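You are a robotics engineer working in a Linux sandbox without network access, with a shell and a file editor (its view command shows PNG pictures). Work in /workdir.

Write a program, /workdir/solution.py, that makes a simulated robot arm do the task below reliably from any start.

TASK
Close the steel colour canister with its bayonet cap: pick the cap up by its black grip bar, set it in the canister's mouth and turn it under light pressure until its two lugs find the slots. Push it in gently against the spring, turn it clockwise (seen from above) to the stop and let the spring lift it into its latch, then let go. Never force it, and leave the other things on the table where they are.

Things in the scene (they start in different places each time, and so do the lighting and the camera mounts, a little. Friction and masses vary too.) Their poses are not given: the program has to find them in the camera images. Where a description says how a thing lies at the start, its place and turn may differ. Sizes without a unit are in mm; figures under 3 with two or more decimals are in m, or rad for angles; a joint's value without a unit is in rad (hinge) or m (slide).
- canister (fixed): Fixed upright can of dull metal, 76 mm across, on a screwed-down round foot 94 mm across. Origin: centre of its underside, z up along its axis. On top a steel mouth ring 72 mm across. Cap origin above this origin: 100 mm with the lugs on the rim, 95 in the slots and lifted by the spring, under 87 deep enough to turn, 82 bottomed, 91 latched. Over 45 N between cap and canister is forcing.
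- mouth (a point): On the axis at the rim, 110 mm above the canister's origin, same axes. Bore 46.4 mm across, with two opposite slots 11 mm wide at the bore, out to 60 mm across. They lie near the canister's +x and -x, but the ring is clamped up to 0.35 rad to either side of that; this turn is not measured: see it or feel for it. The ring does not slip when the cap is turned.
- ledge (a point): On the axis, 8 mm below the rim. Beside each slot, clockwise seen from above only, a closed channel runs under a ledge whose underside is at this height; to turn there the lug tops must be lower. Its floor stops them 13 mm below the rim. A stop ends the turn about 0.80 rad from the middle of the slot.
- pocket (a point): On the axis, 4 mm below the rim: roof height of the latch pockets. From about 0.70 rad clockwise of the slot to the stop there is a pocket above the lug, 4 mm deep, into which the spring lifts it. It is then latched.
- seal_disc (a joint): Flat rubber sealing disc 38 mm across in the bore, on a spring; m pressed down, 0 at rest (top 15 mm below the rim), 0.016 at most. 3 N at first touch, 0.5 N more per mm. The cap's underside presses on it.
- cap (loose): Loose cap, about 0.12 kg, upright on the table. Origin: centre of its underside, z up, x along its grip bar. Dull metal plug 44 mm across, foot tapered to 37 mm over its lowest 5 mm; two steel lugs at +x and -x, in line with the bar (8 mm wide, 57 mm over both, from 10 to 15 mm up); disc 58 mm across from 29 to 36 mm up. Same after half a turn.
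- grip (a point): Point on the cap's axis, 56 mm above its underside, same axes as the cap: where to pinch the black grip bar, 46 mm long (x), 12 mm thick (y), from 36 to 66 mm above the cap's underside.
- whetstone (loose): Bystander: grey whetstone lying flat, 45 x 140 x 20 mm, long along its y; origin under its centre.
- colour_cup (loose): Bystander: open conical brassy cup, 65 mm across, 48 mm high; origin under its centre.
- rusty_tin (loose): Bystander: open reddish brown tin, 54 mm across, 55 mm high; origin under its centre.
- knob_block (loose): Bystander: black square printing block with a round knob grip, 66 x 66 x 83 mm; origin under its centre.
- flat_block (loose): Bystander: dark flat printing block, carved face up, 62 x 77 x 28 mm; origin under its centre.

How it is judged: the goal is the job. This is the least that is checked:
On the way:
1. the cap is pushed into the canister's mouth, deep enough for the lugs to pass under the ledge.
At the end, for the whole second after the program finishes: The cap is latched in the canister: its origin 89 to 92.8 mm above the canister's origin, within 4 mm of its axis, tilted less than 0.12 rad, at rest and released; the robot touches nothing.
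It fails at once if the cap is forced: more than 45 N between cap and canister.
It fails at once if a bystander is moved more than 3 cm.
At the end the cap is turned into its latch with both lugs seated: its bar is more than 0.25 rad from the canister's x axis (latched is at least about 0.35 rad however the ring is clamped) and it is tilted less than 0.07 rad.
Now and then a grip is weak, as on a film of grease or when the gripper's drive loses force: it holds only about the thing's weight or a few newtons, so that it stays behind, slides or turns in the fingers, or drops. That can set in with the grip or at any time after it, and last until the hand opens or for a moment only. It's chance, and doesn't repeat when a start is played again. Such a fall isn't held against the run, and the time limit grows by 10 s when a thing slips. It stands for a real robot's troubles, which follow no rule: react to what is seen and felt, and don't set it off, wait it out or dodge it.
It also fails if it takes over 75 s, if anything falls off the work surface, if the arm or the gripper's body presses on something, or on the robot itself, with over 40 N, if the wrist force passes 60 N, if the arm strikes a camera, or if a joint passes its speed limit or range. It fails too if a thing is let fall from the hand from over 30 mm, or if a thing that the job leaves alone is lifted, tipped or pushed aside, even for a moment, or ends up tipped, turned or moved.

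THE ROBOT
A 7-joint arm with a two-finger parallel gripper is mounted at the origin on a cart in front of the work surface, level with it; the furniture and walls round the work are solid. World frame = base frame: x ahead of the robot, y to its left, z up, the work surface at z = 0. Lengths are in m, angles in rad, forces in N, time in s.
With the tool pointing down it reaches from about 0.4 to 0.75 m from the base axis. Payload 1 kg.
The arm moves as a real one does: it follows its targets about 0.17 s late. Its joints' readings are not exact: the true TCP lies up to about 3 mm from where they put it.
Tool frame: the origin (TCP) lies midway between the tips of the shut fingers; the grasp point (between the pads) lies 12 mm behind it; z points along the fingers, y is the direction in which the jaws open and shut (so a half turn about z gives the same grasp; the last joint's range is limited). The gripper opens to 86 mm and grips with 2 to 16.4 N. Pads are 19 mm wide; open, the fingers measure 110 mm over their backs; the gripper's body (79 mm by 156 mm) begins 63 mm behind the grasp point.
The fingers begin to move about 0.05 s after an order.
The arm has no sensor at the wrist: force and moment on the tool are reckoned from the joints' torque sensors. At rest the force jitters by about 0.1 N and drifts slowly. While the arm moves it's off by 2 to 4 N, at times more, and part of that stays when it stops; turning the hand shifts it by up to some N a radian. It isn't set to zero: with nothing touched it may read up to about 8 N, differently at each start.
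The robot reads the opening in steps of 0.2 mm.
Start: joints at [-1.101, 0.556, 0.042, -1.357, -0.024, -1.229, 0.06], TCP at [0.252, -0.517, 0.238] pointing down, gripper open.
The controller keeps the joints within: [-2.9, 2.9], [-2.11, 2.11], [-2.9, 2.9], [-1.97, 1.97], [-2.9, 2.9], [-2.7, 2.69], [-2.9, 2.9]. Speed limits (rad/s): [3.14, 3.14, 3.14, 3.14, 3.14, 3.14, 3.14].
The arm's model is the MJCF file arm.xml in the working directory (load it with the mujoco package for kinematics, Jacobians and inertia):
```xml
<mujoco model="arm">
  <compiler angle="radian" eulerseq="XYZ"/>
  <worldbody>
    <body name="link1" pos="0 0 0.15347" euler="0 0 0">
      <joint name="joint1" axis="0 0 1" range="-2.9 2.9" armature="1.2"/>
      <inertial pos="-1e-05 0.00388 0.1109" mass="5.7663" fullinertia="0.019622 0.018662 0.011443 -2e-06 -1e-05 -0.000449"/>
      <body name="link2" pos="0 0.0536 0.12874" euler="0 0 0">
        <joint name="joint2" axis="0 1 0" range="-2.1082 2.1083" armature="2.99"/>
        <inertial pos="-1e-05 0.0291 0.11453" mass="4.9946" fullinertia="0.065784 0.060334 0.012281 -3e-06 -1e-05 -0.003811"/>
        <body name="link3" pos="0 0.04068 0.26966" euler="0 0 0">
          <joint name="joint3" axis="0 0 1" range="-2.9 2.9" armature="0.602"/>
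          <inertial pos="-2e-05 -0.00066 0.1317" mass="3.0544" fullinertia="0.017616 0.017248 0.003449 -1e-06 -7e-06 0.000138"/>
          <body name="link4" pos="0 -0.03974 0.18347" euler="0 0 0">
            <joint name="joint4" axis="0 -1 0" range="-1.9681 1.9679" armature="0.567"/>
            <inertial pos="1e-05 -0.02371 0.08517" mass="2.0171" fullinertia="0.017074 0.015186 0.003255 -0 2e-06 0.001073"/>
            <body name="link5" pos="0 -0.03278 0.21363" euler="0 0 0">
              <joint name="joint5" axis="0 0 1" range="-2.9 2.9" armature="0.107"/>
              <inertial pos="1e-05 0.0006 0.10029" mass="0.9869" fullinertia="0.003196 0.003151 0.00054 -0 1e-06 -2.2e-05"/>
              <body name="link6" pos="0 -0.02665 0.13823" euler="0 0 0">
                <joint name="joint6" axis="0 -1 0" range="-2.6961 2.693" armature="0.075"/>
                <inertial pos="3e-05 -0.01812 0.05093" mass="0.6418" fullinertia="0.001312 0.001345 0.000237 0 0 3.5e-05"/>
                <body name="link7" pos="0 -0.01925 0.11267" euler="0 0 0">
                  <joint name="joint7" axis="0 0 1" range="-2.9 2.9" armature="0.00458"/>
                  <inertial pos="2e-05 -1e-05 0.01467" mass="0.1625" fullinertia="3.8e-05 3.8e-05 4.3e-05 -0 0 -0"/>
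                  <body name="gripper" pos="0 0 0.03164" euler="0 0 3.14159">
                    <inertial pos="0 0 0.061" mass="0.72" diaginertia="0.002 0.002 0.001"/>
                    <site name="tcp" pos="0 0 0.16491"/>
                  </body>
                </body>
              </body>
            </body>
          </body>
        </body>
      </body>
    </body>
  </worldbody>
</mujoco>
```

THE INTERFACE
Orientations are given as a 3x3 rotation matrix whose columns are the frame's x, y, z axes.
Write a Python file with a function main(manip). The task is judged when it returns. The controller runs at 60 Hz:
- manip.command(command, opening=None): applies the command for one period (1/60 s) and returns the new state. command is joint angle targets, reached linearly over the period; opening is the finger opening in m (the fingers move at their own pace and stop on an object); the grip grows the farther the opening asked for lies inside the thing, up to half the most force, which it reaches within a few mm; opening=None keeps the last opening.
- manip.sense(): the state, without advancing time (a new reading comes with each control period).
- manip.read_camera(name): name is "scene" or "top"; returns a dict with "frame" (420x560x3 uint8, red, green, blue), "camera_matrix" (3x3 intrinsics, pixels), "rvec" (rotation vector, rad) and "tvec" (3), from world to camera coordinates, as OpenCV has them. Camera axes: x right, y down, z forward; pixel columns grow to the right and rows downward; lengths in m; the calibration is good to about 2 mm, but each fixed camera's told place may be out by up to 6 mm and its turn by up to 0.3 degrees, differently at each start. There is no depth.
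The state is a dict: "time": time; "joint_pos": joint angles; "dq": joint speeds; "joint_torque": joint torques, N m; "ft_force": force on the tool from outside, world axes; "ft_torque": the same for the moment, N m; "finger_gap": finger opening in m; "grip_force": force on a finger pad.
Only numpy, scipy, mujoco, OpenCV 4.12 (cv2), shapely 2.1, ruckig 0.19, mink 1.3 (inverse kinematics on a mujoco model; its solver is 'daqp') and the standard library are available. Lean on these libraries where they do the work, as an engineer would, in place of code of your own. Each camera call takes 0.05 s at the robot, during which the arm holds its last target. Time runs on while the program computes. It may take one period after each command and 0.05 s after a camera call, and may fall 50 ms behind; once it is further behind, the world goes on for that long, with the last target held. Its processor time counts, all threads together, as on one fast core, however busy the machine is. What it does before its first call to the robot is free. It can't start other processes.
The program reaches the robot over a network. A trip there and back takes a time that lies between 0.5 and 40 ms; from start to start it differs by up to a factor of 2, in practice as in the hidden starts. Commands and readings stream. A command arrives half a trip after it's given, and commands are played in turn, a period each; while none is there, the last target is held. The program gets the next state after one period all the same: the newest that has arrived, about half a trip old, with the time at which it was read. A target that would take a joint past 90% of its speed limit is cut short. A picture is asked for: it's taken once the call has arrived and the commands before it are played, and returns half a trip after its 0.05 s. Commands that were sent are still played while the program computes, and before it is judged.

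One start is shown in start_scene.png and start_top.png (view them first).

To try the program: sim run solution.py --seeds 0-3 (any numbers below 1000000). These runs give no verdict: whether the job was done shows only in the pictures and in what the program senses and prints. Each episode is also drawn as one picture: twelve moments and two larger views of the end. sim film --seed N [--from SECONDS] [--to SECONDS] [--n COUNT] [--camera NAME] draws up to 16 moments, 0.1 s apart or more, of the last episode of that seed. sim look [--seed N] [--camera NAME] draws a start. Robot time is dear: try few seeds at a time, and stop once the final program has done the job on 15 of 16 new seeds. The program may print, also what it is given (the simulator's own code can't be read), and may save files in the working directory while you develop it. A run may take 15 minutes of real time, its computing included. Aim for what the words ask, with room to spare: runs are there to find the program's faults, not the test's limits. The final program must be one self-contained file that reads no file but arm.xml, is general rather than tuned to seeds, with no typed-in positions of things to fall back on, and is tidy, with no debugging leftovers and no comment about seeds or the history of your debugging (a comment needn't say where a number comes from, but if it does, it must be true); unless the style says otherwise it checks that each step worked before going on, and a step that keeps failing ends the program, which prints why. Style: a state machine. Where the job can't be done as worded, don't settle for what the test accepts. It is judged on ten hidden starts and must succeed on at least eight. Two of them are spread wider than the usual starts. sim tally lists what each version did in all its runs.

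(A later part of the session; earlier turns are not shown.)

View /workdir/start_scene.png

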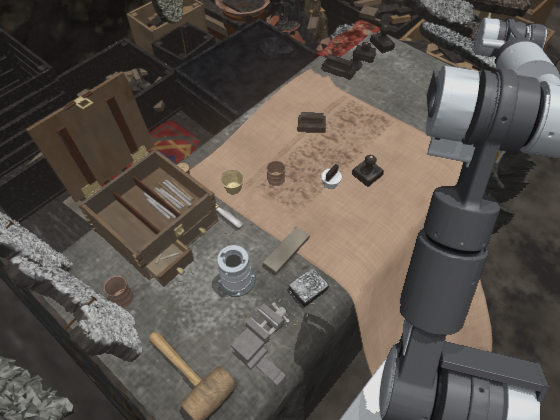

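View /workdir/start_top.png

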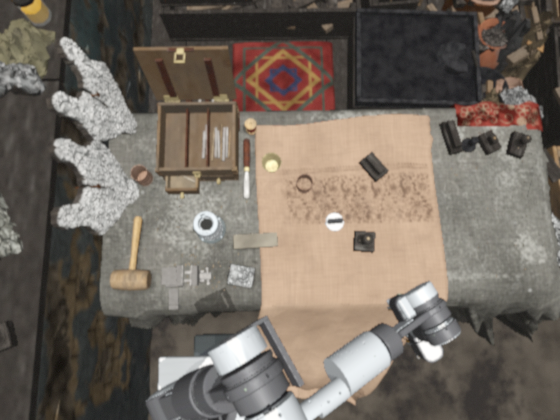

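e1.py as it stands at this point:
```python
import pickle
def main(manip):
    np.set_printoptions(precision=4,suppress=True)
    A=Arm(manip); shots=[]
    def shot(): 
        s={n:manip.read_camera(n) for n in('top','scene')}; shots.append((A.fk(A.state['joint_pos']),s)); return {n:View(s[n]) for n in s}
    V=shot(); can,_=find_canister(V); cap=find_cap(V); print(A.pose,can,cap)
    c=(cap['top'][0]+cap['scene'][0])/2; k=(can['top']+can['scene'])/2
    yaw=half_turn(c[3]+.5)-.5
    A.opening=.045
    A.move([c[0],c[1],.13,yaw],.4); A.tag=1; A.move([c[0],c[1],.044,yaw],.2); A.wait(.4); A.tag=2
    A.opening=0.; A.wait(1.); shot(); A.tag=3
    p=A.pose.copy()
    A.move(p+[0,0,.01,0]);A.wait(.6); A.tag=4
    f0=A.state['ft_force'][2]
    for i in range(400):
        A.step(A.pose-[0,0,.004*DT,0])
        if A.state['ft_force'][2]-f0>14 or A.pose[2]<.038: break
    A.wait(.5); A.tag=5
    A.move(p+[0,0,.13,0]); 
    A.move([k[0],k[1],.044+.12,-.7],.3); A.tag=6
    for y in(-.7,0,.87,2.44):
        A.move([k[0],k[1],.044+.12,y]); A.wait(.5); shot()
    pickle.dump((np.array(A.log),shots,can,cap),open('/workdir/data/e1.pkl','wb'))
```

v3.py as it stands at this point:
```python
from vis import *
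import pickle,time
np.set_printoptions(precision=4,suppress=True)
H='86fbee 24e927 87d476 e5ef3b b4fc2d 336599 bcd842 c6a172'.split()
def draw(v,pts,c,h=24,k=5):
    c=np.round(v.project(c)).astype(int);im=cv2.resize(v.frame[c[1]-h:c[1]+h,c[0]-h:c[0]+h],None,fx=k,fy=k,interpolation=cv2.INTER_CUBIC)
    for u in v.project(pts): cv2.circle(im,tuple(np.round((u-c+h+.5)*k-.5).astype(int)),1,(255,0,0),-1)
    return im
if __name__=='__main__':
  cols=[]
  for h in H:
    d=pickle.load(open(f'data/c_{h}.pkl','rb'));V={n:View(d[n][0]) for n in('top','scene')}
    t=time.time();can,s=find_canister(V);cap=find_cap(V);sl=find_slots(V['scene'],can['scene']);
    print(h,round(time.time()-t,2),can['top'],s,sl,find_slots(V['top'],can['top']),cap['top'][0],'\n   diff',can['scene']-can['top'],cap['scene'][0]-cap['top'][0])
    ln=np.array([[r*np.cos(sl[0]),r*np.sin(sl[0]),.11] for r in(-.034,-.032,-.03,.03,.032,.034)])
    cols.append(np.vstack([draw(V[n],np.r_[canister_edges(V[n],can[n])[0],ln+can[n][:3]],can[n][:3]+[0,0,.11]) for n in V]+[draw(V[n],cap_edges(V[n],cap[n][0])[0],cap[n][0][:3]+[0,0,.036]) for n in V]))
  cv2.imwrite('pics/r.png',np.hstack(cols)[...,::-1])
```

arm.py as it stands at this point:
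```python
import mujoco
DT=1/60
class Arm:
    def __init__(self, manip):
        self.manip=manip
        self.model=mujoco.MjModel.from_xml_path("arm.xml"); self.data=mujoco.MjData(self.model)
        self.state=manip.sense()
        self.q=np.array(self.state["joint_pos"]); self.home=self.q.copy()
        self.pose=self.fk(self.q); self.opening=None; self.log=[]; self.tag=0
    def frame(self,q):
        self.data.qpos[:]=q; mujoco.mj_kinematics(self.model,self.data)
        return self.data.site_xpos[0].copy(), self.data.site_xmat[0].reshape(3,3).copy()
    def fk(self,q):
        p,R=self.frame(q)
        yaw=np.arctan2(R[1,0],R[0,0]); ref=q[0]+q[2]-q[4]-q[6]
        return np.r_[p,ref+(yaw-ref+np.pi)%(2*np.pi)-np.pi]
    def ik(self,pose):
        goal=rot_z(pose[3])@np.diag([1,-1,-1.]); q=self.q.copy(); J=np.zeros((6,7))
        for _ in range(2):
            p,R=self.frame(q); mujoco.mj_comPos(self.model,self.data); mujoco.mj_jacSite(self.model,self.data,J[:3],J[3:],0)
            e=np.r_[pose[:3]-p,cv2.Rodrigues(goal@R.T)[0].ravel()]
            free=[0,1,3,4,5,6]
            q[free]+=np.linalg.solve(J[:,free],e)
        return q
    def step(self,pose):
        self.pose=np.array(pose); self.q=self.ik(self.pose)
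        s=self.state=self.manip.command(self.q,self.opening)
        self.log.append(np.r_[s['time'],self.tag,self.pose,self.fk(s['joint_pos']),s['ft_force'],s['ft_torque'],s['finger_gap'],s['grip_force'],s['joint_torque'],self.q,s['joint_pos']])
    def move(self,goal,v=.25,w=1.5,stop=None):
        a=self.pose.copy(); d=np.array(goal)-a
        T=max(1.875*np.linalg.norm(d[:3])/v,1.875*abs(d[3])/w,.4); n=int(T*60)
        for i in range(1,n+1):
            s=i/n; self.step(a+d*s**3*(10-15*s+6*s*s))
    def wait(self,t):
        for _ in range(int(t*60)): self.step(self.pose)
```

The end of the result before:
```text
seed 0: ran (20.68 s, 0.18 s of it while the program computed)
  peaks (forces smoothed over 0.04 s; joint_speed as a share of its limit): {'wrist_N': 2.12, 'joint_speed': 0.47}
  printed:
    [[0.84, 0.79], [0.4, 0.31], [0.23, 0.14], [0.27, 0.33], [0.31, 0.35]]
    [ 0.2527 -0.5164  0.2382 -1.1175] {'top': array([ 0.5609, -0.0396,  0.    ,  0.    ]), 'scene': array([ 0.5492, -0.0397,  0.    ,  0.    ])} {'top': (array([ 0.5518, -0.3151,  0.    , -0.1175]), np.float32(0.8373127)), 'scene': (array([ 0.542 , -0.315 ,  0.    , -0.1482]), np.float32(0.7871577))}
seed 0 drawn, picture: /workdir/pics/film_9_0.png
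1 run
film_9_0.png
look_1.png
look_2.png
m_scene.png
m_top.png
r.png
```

```bash
cd /workdir; cat > pl.py <<'E'
import numpy as np,cv2
def plot(t,rows,fn,tags=None,W=1800,H=170):
    im=np.full((H*len(rows),W,3),255,np.uint8);C=[(0,0,220),(0,150,0),(220,0,0),(0,0,0),(200,0,200)]
    X=lambda x:(60+(x-t[0])/(t[-1]-t[0])*(W-70))
    for i,(n,y) in enumerate(rows):
        y=np.asarray(y).reshape(len(t),-1);lo,hi=y.min(),y.max()+1e-9;Y=lambda v:i*H+H-12-(v-lo)/(hi-lo)*(H-24)
        for v in np.linspace(lo,hi,5):
            cv2.line(im,(60,int(Y(v))),(W,int(Y(v))),(225,)*3);cv2.putText(im,f'{v:.4g}',(0,int(Y(v))+4),0,.4,(0,0,0))
        for s in range(int(t[0])+1,int(t[-1])+1):
            cv2.line(im,(int(X(s)),i*H),(int(X(s)),i*H+H),(225,)*3);cv2.putText(im,str(s),(int(X(s)),i*H+H-2),0,.35,(90,)*3)
        for k in range(y.shape[1]):cv2.polylines(im,[np.c_[X(t),Y(y[:,k])].astype(np.int32)],False,C[k],1,cv2.LINE_AA)
        cv2.putText(im,n,(70,i*H+14),0,.5,(0,0,0))
    if tags is not None:
        for j in np.nonzero(np.diff(tags))[0]:cv2.line(im,(int(X(t[j+1])),0),(int(X(t[j+1])),len(im)),(0,170,255))
    cv2.imwrite(fn,im)
E
cat > a1.py <<'E'
import pickle;from pl import *;from v3 import *
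L,shots,can,cap=pickle.load(open('data/e1.pkl','rb'))
plot(L[:,0],[('z cmd/meas',L[:,[4,8]]*1e3),('err xyz',np.clip((L[:,6:9]-L[:,2:5])*1e3,-5,5)),('yaw',L[:,[5,9]]),('F',L[:,10:13]),('M',L[:,13:16]),('gap',L[:,16]*1e3),('grip',L[:,17]),('t7',L[:,24])],'pics/p.png',L[:,1])
r=[]
for p,s in shots[1:]:
    print(p);r.append(np.vstack([draw(View(s[n]),np.zeros((1,3))+p[:3],p[:3],h=45,k=4) for n in s]))
cv2.imwrite('pics/r.png',np.hstack(r)[...,::-1])
m=L[:,1]==4;print(np.c_[L[m][:,[0]],L[m][:,[4,8]]*1e3,L[m,12]][::8])
E
python a1.py
```

View /workdir/pics/p.png

View /workdir/pics/r.png

View /workdir/pics/film_9_0.png

```text
[ 0.5473 -0.3148  0.0441 -0.1323]
[ 0.5553 -0.0395  0.1648 -0.6998]
[ 0.5554 -0.0395  0.1647 -0.0003]
[ 0.5552 -0.0395  0.164   0.8701]
[ 0.5552 -0.0395  0.164   2.4402]
[[ 5.3667 53.9333 53.7325 -6.4832]
 [ 5.5    53.4    53.8585 -6.5603]
 [ 5.6333 52.8667 53.8659 -6.5171]
 [ 5.7667 52.3333 53.8662 -6.546 ]
 [ 5.9    51.8    53.8776 -6.2977]
 [ 6.0333 51.2667 53.9037 -6.3838]
 [ 6.1667 50.7333 53.8958 -6.7101]
 [ 6.3    50.2    53.8922 -6.4804]
 [ 6.4333 49.6667 52.6363 -5.1199]
 [ 6.5667 49.1333 51.2122 -4.9713]
 [ 6.7    48.6    50.2901 -4.7952]
 [ 6.8333 48.0667 49.639  -5.1537]
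 [ 6.9667 47.5333 48.6918 -4.5896]
 [ 7.1    47.     47.952  -4.7887]
 [ 7.2333 46.4667 47.2774 -4.8875]
 [ 7.3667 45.9333 46.6727 -4.9967]
 [ 7.5    45.4    46.1137 -5.0106]
 [ 7.6333 44.8667 45.567  -5.2081]
 [ 7.7667 44.3333 45.0055 -5.3792]
 [ 7.9    43.8    44.475  -5.0156]
 [ 8.0333 43.2667 43.946  -4.9308]
 [ 8.1667 42.7333 43.4179 -4.8474]
 [ 8.3    42.2    42.8865 -4.3696]
 [ 8.4333 41.6667 42.3551 -4.0816]
 [ 8.5667 41.1333 41.8003 -4.1298]
 [ 8.7    40.6    41.2633 -4.245 ]
 [ 8.8333 40.0667 40.7338 -4.4363]
 [ 8.9667 39.5333 40.2046 -4.297 ]
 [ 9.1    39.     39.6736 -4.5519]
 [ 9.2333 38.4667 39.1401 -4.1461]
 [ 9.3667 37.9333 38.5969 -4.1638]
 [ 9.5    37.9333 38.0829 -4.7292]
 [ 9.6333 37.9333 37.9529 -4.5445]
 [ 9.7667 37.9333 37.9444 -4.4785]]
```

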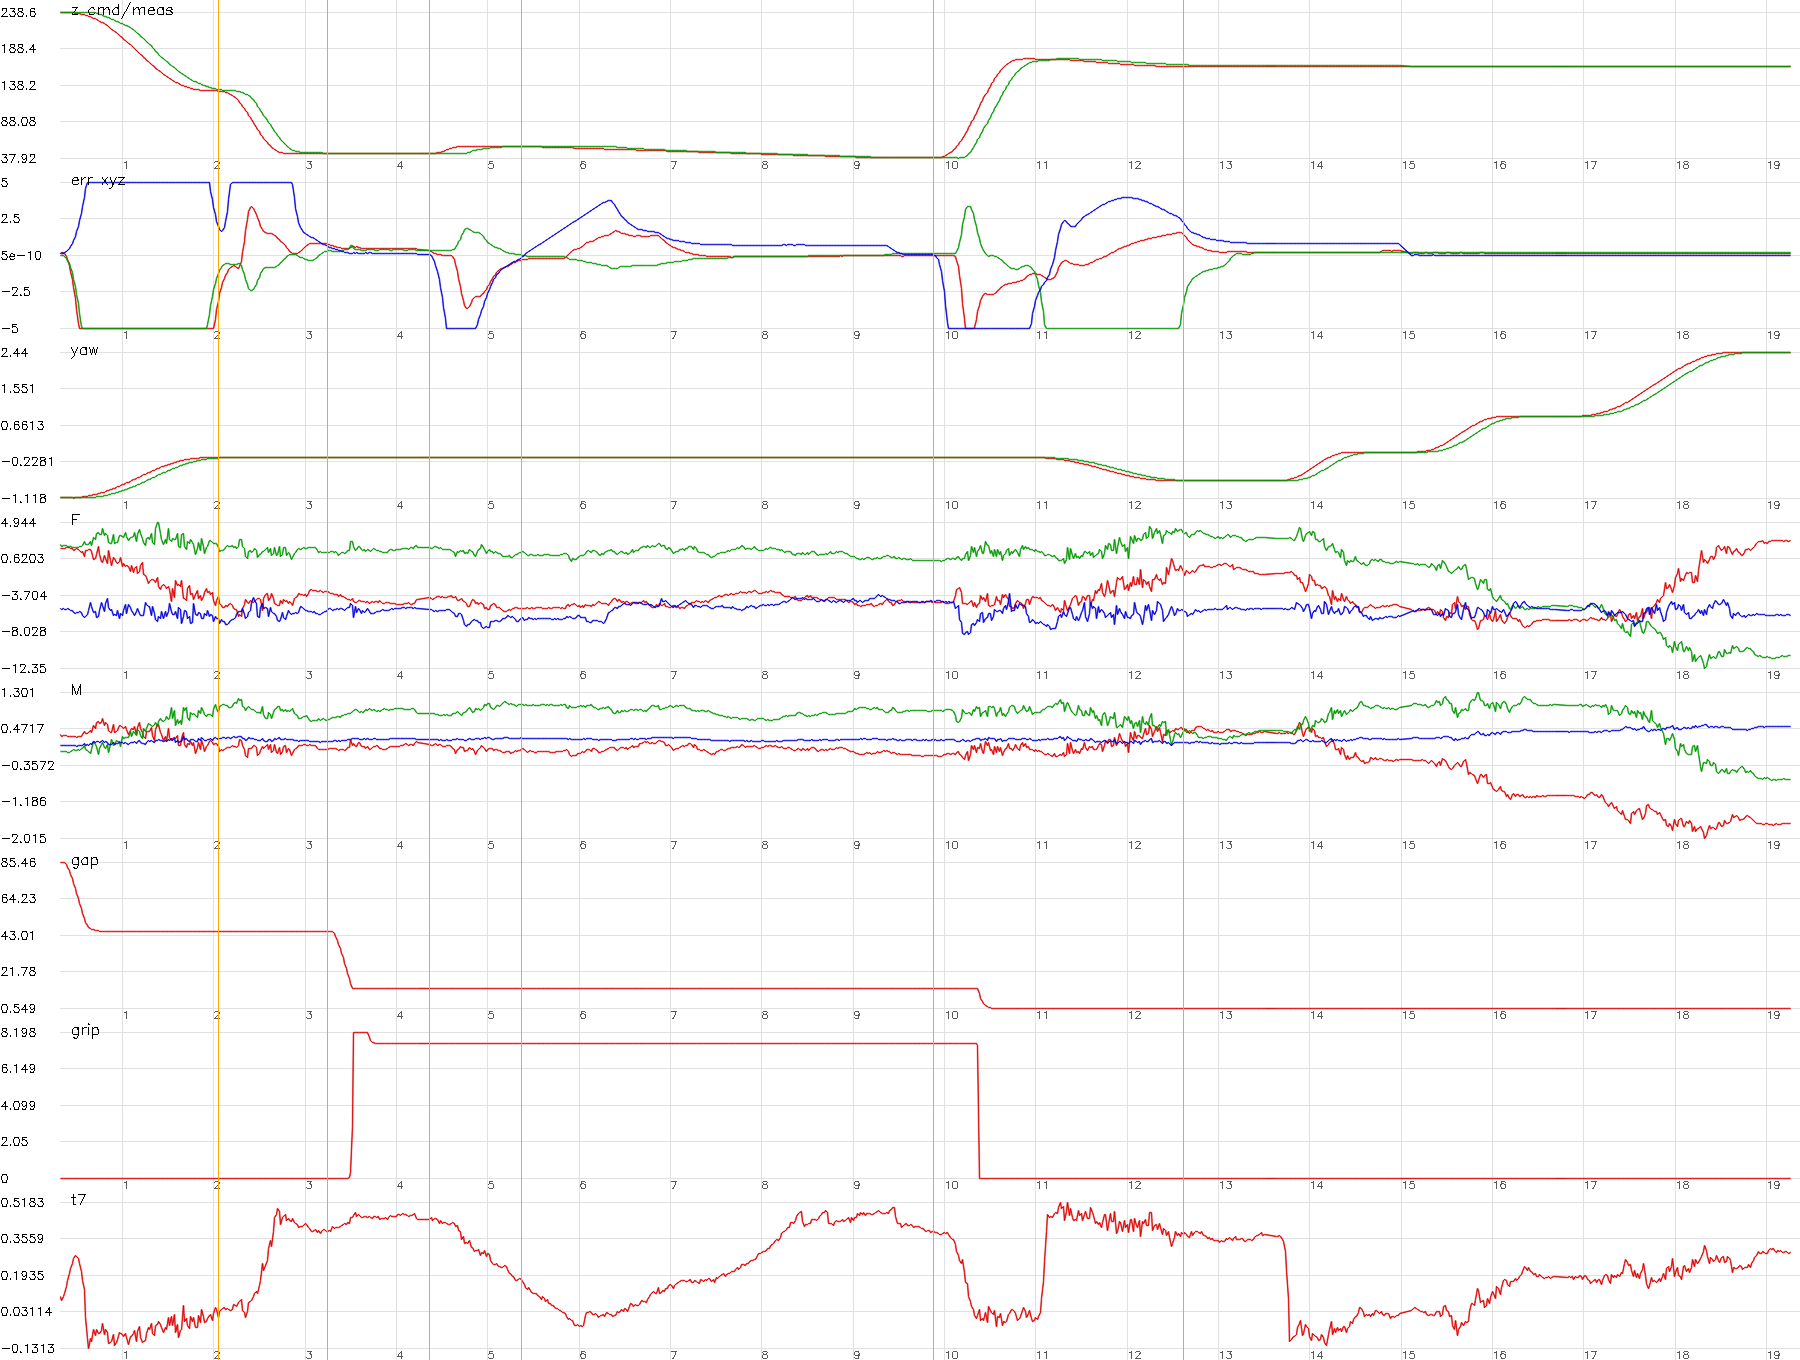

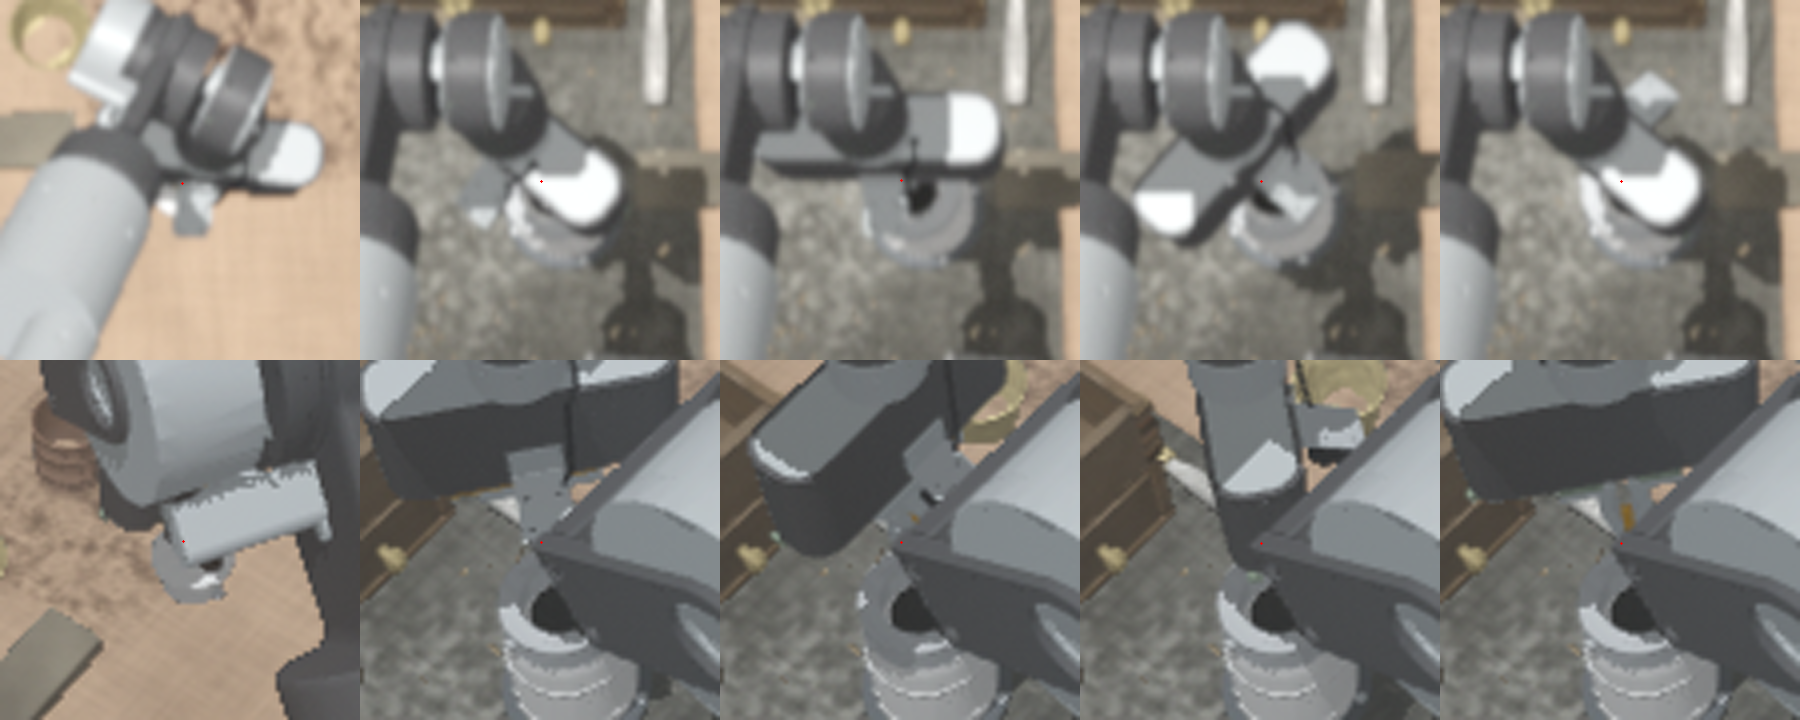

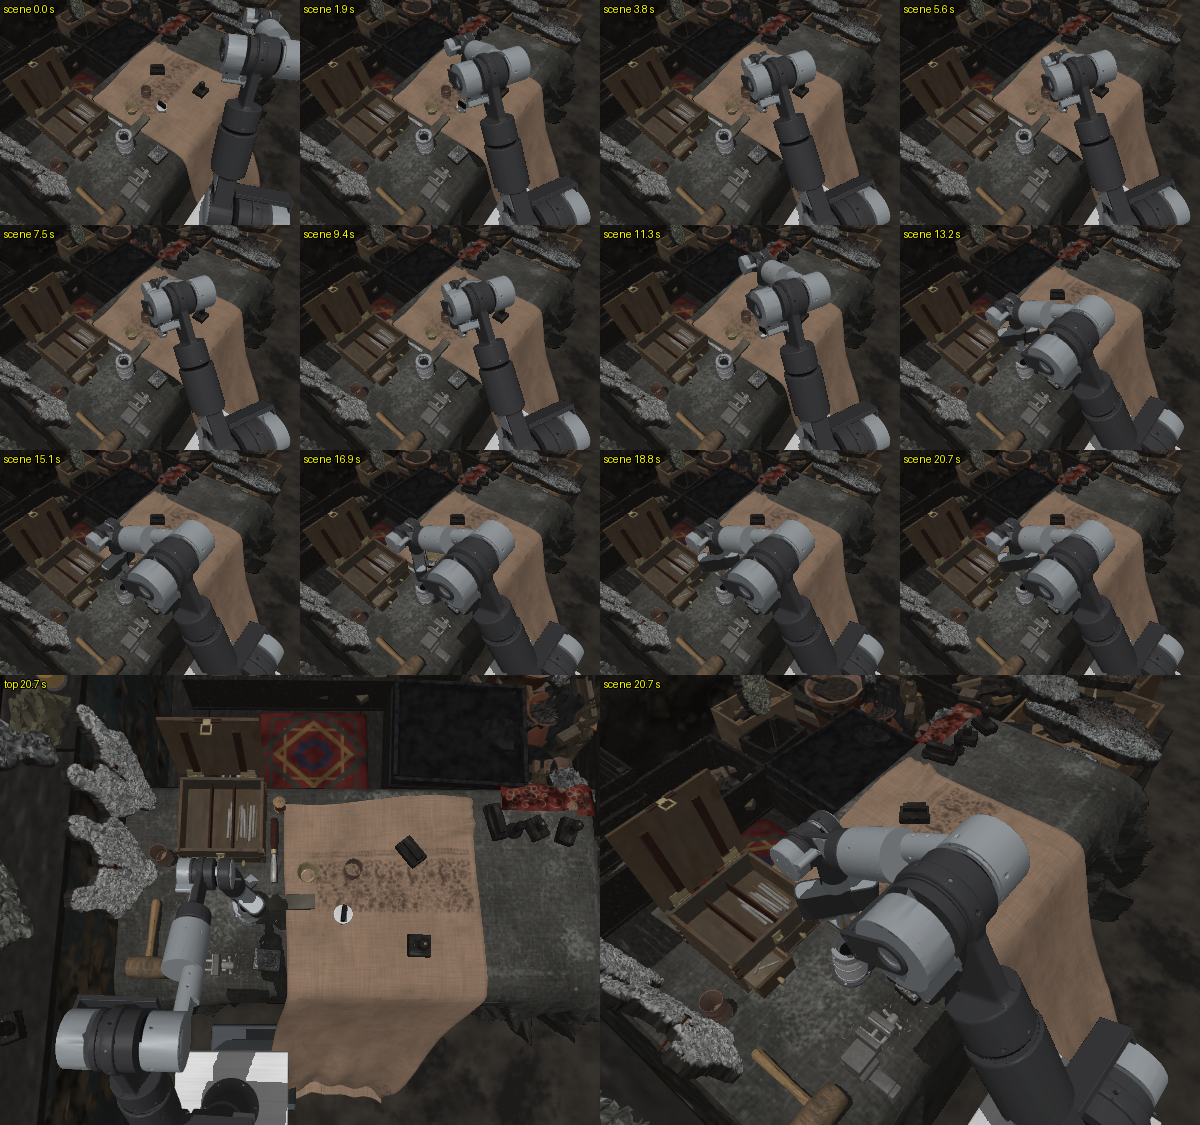

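```bash
cd /workdir; python - <<'E'
exec(open('vis.py').read());exec(open('arm.py').read())
class M:
    def sense(s): return {'joint_pos':np.array([-1.101, 0.556, 0.042, -1.357, -0.024, -1.229, 0.06])}
eye=np.array([.11,.33,1.07])
for g in([.55,-.04,.16,-.7],[.55,-.15,.16,-.7],[.45,-.12,.16,-.7],[.55,.12,.16,-.7],[.65,-.05,.16,-.7],[.55,-.3,.16,-.7],[.55,-.3,.044,-.7]):
  for q3 in(.04,.4,.7,1.):
    A=Arm(M());a=A.pose
    for s in np.linspace(0,1,50):A.q[2]=.04+s*(q3-.04);A.q=A.ik(a+s*(g-a))
    A.frame(A.q);d=A.data
    ax=d.xmat[4].reshape(3,3)[:,1];P=[d.xpos[4]+ax*t for t in np.linspace(-.06,.11,8)]
    c=np.array(g[:3])-[0,0,.02];u=(eye-c)/np.linalg.norm(eye-c)
    print(g,q3,A.q.round(2),d.xpos[4].round(2),round(min(np.linalg.norm(np.cross(p-c,u)) for p in P),3))
E
```

```text
[0.55, -0.04, 0.16, -0.7] 0.04 [-0.05  0.59  0.04 -1.55 -0.03 -1.    0.69] [0.25 0.04 0.66] 0.048
[0.55, -0.04, 0.16, -0.7] 0.4 [-0.3   0.53  0.4  -1.66 -0.24 -1.    0.88] [ 0.25 -0.02  0.67] 0.098
[0.55, -0.04, 0.16, -0.7] 0.7 [-0.51  0.52  0.7  -1.74 -0.38 -1.02  1.03] [ 0.25 -0.06  0.66] 0.149
[0.55, -0.04, 0.16, -0.7] 1.0 [-0.7   0.55  1.   -1.81 -0.52 -1.07  1.19] [ 0.25 -0.12  0.65] 0.206
[0.55, -0.15, 0.16, -0.7] 0.04 [-0.25  0.62  0.04 -1.49 -0.03 -1.03  0.5 ] [ 0.27 -0.01  0.65] 0.024
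[0.55, -0.15, 0.16, -0.7] 0.4 [-0.48  0.57  0.4  -1.59 -0.25 -1.03  0.69] [ 0.25 -0.07  0.66] 0.09
[0.55, -0.15, 0.16, -0.7] 0.7 [-0.69  0.56  0.7  -1.68 -0.4  -1.06  0.84] [ 0.24 -0.12  0.65] 0.145
[0.55, -0.15, 0.16, -0.7] 1.0 [-0.88  0.59  1.   -1.75 -0.55 -1.11  1.  ] [ 0.23 -0.17  0.64] 0.205
[0.45, -0.12, 0.16, -0.7] 0.04 [-0.24  0.43  0.04 -1.83 -0.02 -0.88  0.51] [0.2  0.01 0.69] 0.042
[0.45, -0.12, 0.16, -0.7] 0.4 [-0.51  0.37  0.4  -1.93 -0.19 -0.88  0.68] [ 0.18 -0.04  0.7 ] 0.094
[0.45, -0.12, 0.16, -0.7] 0.7 [-0.74  0.35  0.7  -2.   -0.29 -0.89  0.82] [ 0.18 -0.07  0.7 ] 0.135
[0.45, -0.12, 0.16, -0.7] 1.0 [-0.96  0.36  1.   -2.07 -0.38 -0.91  0.95] [ 0.17 -0.11  0.69] 0.179
[0.55, 0.12, 0.16, -0.7] 0.04 [ 0.23  0.61  0.04 -1.51 -0.03 -1.02  0.98] [0.24 0.11 0.65] 0.089
[0.55, 0.12, 0.16, -0.7] 0.4 [-0.01  0.55  0.4  -1.62 -0.24 -1.02  1.17] [0.25 0.06 0.66] 0.114
[0.55, 0.12, 0.16, -0.7] 0.7 [-0.21  0.54  0.7  -1.7  -0.39 -1.04  1.32] [0.26 0.01 0.66] 0.156
[0.55, 0.12, 0.16, -0.7] 1.0 [-0.41  0.57  1.   -1.77 -0.54 -1.1   1.48] [ 0.28 -0.04  0.64] 0.208
[0.65, -0.05, 0.16, -0.7] 0.04 [-0.06  0.79  0.04 -1.16 -0.03 -1.19  0.68] [0.33 0.04 0.6 ] 0.045
[0.65, -0.05, 0.16, -0.7] 0.4 [-0.26  0.73  0.4  -1.28 -0.28 -1.19  0.86] [ 0.32 -0.02  0.61] 0.086
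[0.65, -0.05, 0.16, -0.7] 0.7 [-0.43  0.73  0.7  -1.37 -0.47 -1.22  1.  ] [ 0.32 -0.08  0.6 ] 0.143
[0.65, -0.05, 0.16, -0.7] 1.0 [-0.6   0.76  1.   -1.44 -0.65 -1.29  1.15] [ 0.32 -0.13  0.59] 0.206
[0.55, -0.3, 0.16, -0.7] 0.04 [-0.48  0.73  0.04 -1.27 -0.03 -1.14  0.26] [ 0.3  -0.09  0.62] 0.022
[0.55, -0.3, 0.16, -0.7] 0.4 [-0.69  0.68  0.4  -1.38 -0.27 -1.14  0.44] [ 0.26 -0.14  0.63] 0.08
[0.55, -0.3, 0.16, -0.7] 0.7 [-0.88  0.67  0.7  -1.47 -0.45 -1.17  0.59] [ 0.24 -0.19  0.62] 0.138
[0.55, -0.3, 0.16, -0.7] 1.0 [-1.05  0.71  1.   -1.55 -0.62 -1.23  0.75] [ 0.22 -0.24  0.6 ] 0.2
[0.55, -0.3, 0.044, -0.7] 0.04 [-0.48  0.87  0.04 -1.37 -0.04 -0.9   0.27] [ 0.33 -0.11  0.57] 0.066
[0.55, -0.3, 0.044, -0.7] 0.4 [-0.7   0.82  0.4  -1.49 -0.37 -0.91  0.52] [ 0.3  -0.18  0.58] 0.115
[0.55, -0.3, 0.044, -0.7] 0.7 [-0.89  0.83  0.7  -1.58 -0.62 -0.96  0.72] [ 0.27 -0.23  0.57] 0.175
[0.55, -0.3, 0.044, -0.7] 1.0 [-1.07  0.89  1.   -1.66 -0.84 -1.08  0.89] [ 0.24 -0.29  0.54] 0.241
```

```bash
cd /workdir; python - <<'E'
s=open('arm.py').read()
s=s.replace("q=self.q.copy(); J","q=self.q.copy(); q[2]=pose[4]; J").replace("%(2*np.pi)-np.pi]","%(2*np.pi)-np.pi,q[2]]").replace("self.tag,self.pose,self.fk(s['joint_pos'])","self.tag,self.pose[:4],self.fk(s['joint_pos'])[:4]")
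s=s.replace("a=self.pose.copy(); d=","a=self.pose.copy(); goal=np.r_[goal[:4],.7]; d=").replace("self.pose=np.array(pose);","self.pose=np.r_[pose];")
open('arm.py','w').write(s)
s=open('e1.py').read()
s=s.replace("p=A.pose.copy()","p=A.pose[:4].copy()").replace("[0,0,.004*DT,0]","[0,0,.005*DT,0,0]").replace("A.pose[2]<.038","A.pose[2]<.036")
a=s.index("    A.move([k[0],k[1],.044+.12,-.7]")
s=s[:a]+'''    u=V['scene'].eye[:2]-k[:2]; az=np.arctan2(u[1],u[0]); u/=np.linalg.norm(u); side=np.array([-u[1],u[0]])
    A.tag=6
    for off,y in((.085*side,az-np.pi),(.085*side,az-np.pi+.5),(.085*side,az),(0*side,az),(0*side,az-np.pi)):
        A.move([*(k[:2]+off),.044+.125,y],.3,2.2); A.wait(.5); shot()
    pickle.dump((np.array(A.log),shots,can,cap),open(f'/workdir/data/e2_{k[0]:.3f}.pkl','wb'))
'''
open('e1.py','w').write(s)
E
cat vis.py arm.py e1.py > t.py; sim run t.py --seeds 1-2; ls data
cat > a1.py <<'E'
import pickle,glob;from pl import *;from v3 import *
R=[]
for i,f in enumerate(sorted(glob.glob('data/e2*'))):
  L,shots,can,cap=pickle.load(open(f,'rb'))
  plot(L[:,0],[('z cmd/meas',L[:,[4,8]]*1e3),('err xyz',np.clip((L[:,6:9]-L[:,2:5])*1e3,-5,5)),('yaw',L[:,[5,9]]),('F',L[:,10:13]),('Mz',L[:,15]),('gap',L[:,16]*1e3),('grip',L[:,17])],f'pics/p{i}.png',L[:,1])
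  r=[]
  for p,s in shots[1:]:
    print(p);r.append(np.vstack([draw(View(s[n]),np.zeros((1,3))+p[:3],p[:3],h=32,k=5) for n in s]))
  R.append(np.hstack(r))
  m=L[:,1]==4;print(np.c_[L[m][:,[0]],L[m][:,[4,8]]*1e3,L[m,12]][-100::5])
cv2.imwrite('pics/r.png',np.vstack(R)[...,::-1])
E
python a1.py
```

View /workdir/pics/r.png

View /workdir/pics/p0.png

```text
seed 1: ran (21.29 s, 0.21 s of it while the program computed)
  peaks (forces smoothed over 0.04 s; joint_speed as a share of its limit): {'wrist_N': 15.12, 'joint_speed': 0.7}
  printed:
    [[0.83, 0.79], [0.4, 0.32], [0.25, 0.34], [0.15, 0.18], [0.28, 0.34]]
    [ 0.2527 -0.5164  0.2382 -1.1175  0.0436] {'top': array([0.5337, 0.1094, 0.    , 0.    ]), 'scene': array([0.5397, 0.1045, 0.    , 0.    ])} {'top': (array([ 0.5208, -0.1278,  0.    ,  0.4701]), np.float32(0.8271142)), 'scene': (array([ 0.528 , -0.1324,  0.    ,  0.4984]), np.float32(0.78559786))}
seed 2: ran (21.44 s, 0.18 s of it while the program computed)
  peaks (forces smoothed over 0.04 s; joint_speed as a share of its limit): {'wrist_N': 15.72, 'joint_speed': 0.7}
  printed:
    [[0.69, 0.72], [0.29, 0.25], [0.4, 0.31], [0.19, 0.14], [0.28, 0.38]]
    [ 0.2527 -0.5164  0.2382 -1.1175  0.0436] {'top': array([ 0.6088, -0.0051,  0.    ,  0.    ]), 'scene': array([0.5984, 0.0018, 0.    , 0.    ])} {'top': (array([ 0.5088, -0.3268,  0.    ,  0.2109]), np.float32(0.68766785)), 'scene': (array([ 0.5002, -0.3178,  0.    ,  0.1924]), np.float32(0.7183572))}
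seed 1 drawn, picture: /workdir/pics/film_11_1.png
seed 2 drawn, picture: /workdir/pics/film_11_2.png
2 run
c_24e927.pkl
c_336599.pkl
c_86fbee.pkl
c_87d476.pkl
c_b4fc2d.pkl
c_bcd842.pkl
c_c6a172.pkl
c_e5ef3b.pkl
e1.pkl
e2_0.537.pkl
e2_0.604.pkl
[ 0.525  -0.1297  0.0443  0.4849  0.7008]
[ 0.496   0.0318  0.1692 -0.5043  0.6999]
[ 0.4957  0.0325  0.169  -0.0057  0.6999]
[0.4954 0.0325 0.1688 2.6376 0.6999]
[0.5364 0.1061 0.1691 2.6369 0.6995]
[ 0.5367  0.1067  0.169  -0.5041  0.6996]
[[ 7.3417 46.9167 47.9498 -2.1361]
 [ 7.425  46.5    47.4826 -2.1124]
 [ 7.5083 46.0833 47.0388 -2.0366]
 [ 7.5917 45.6667 46.6031 -2.117 ]
 [ 7.675  45.25   46.1758 -2.177 ]
 [ 7.7583 44.8333 45.7473 -1.5865]
 [ 7.8417 44.4167 45.3273 -1.8001]
 [ 7.925  44.     44.9043 -1.9875]
 [ 8.0083 43.5833 44.497  -1.6459]
 [ 8.0917 43.1667 44.3046  0.4361]
 [ 8.175  42.75   44.2847  2.9762]
 [ 8.2583 42.3333 44.2648  5.4834]
 [ 8.3417 41.9167 44.2513  8.3604]
 [ 8.425  41.5    44.2385  9.9668]
 [ 8.5083 41.1667 44.2299 11.9178]
 [ 8.5917 41.1667 44.209  13.0855]
 [ 8.675  41.1667 44.2027 14.174 ]
 [ 8.7583 41.1667 44.1935 14.4049]
 [ 8.8417 41.1667 44.1932 14.5289]
 [ 8.925  41.1667 44.1943 14.5646]]
[ 0.5048 -0.3223  0.0443  0.2019  0.7004]
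[ 0.5585 -0.0739  0.1703 -0.5663  0.6998]
[ 0.5582 -0.0735  0.1691 -0.0668  0.6999]
[ 0.5579 -0.0736  0.1689  2.5769  0.6999]
[ 0.6033 -0.0027  0.1689  2.5756  0.6996]
[ 0.6036 -0.0018  0.169  -0.5652  0.6996]
[[ 6.9083 45.75   46.7043 -5.8615]
 [ 6.9917 45.3333 46.2662 -5.3064]
 [ 7.075  44.9167 45.8379 -5.6278]
 [ 7.1583 44.5    45.4105 -5.1492]
 [ 7.2417 44.0833 44.99   -5.1328]
 [ 7.325  43.6667 44.5722 -5.0541]
 [ 7.4083 43.25   44.2853 -4.408 ]
 [ 7.4917 42.8333 44.2615 -2.6652]
 [ 7.575  42.4167 44.2421 -0.6693]
 [ 7.6583 42.     44.2256  1.2501]
 [ 7.7417 41.5833 44.2108  3.0465]
 [ 7.825  41.1667 44.2036  4.2617]
 [ 7.9083 40.75   44.1951  5.4364]
 [ 7.9917 40.3333 44.1815  6.6781]
 [ 8.075  40.     44.1634  8.9632]
 [ 8.1583 40.     44.1507 10.0282]
 [ 8.2417 40.     44.1377 10.4228]
 [ 8.325  40.     44.1363 10.715 ]
 [ 8.4083 40.     44.1346 10.8678]
 [ 8.4917 40.     44.1353 10.8377]]
```

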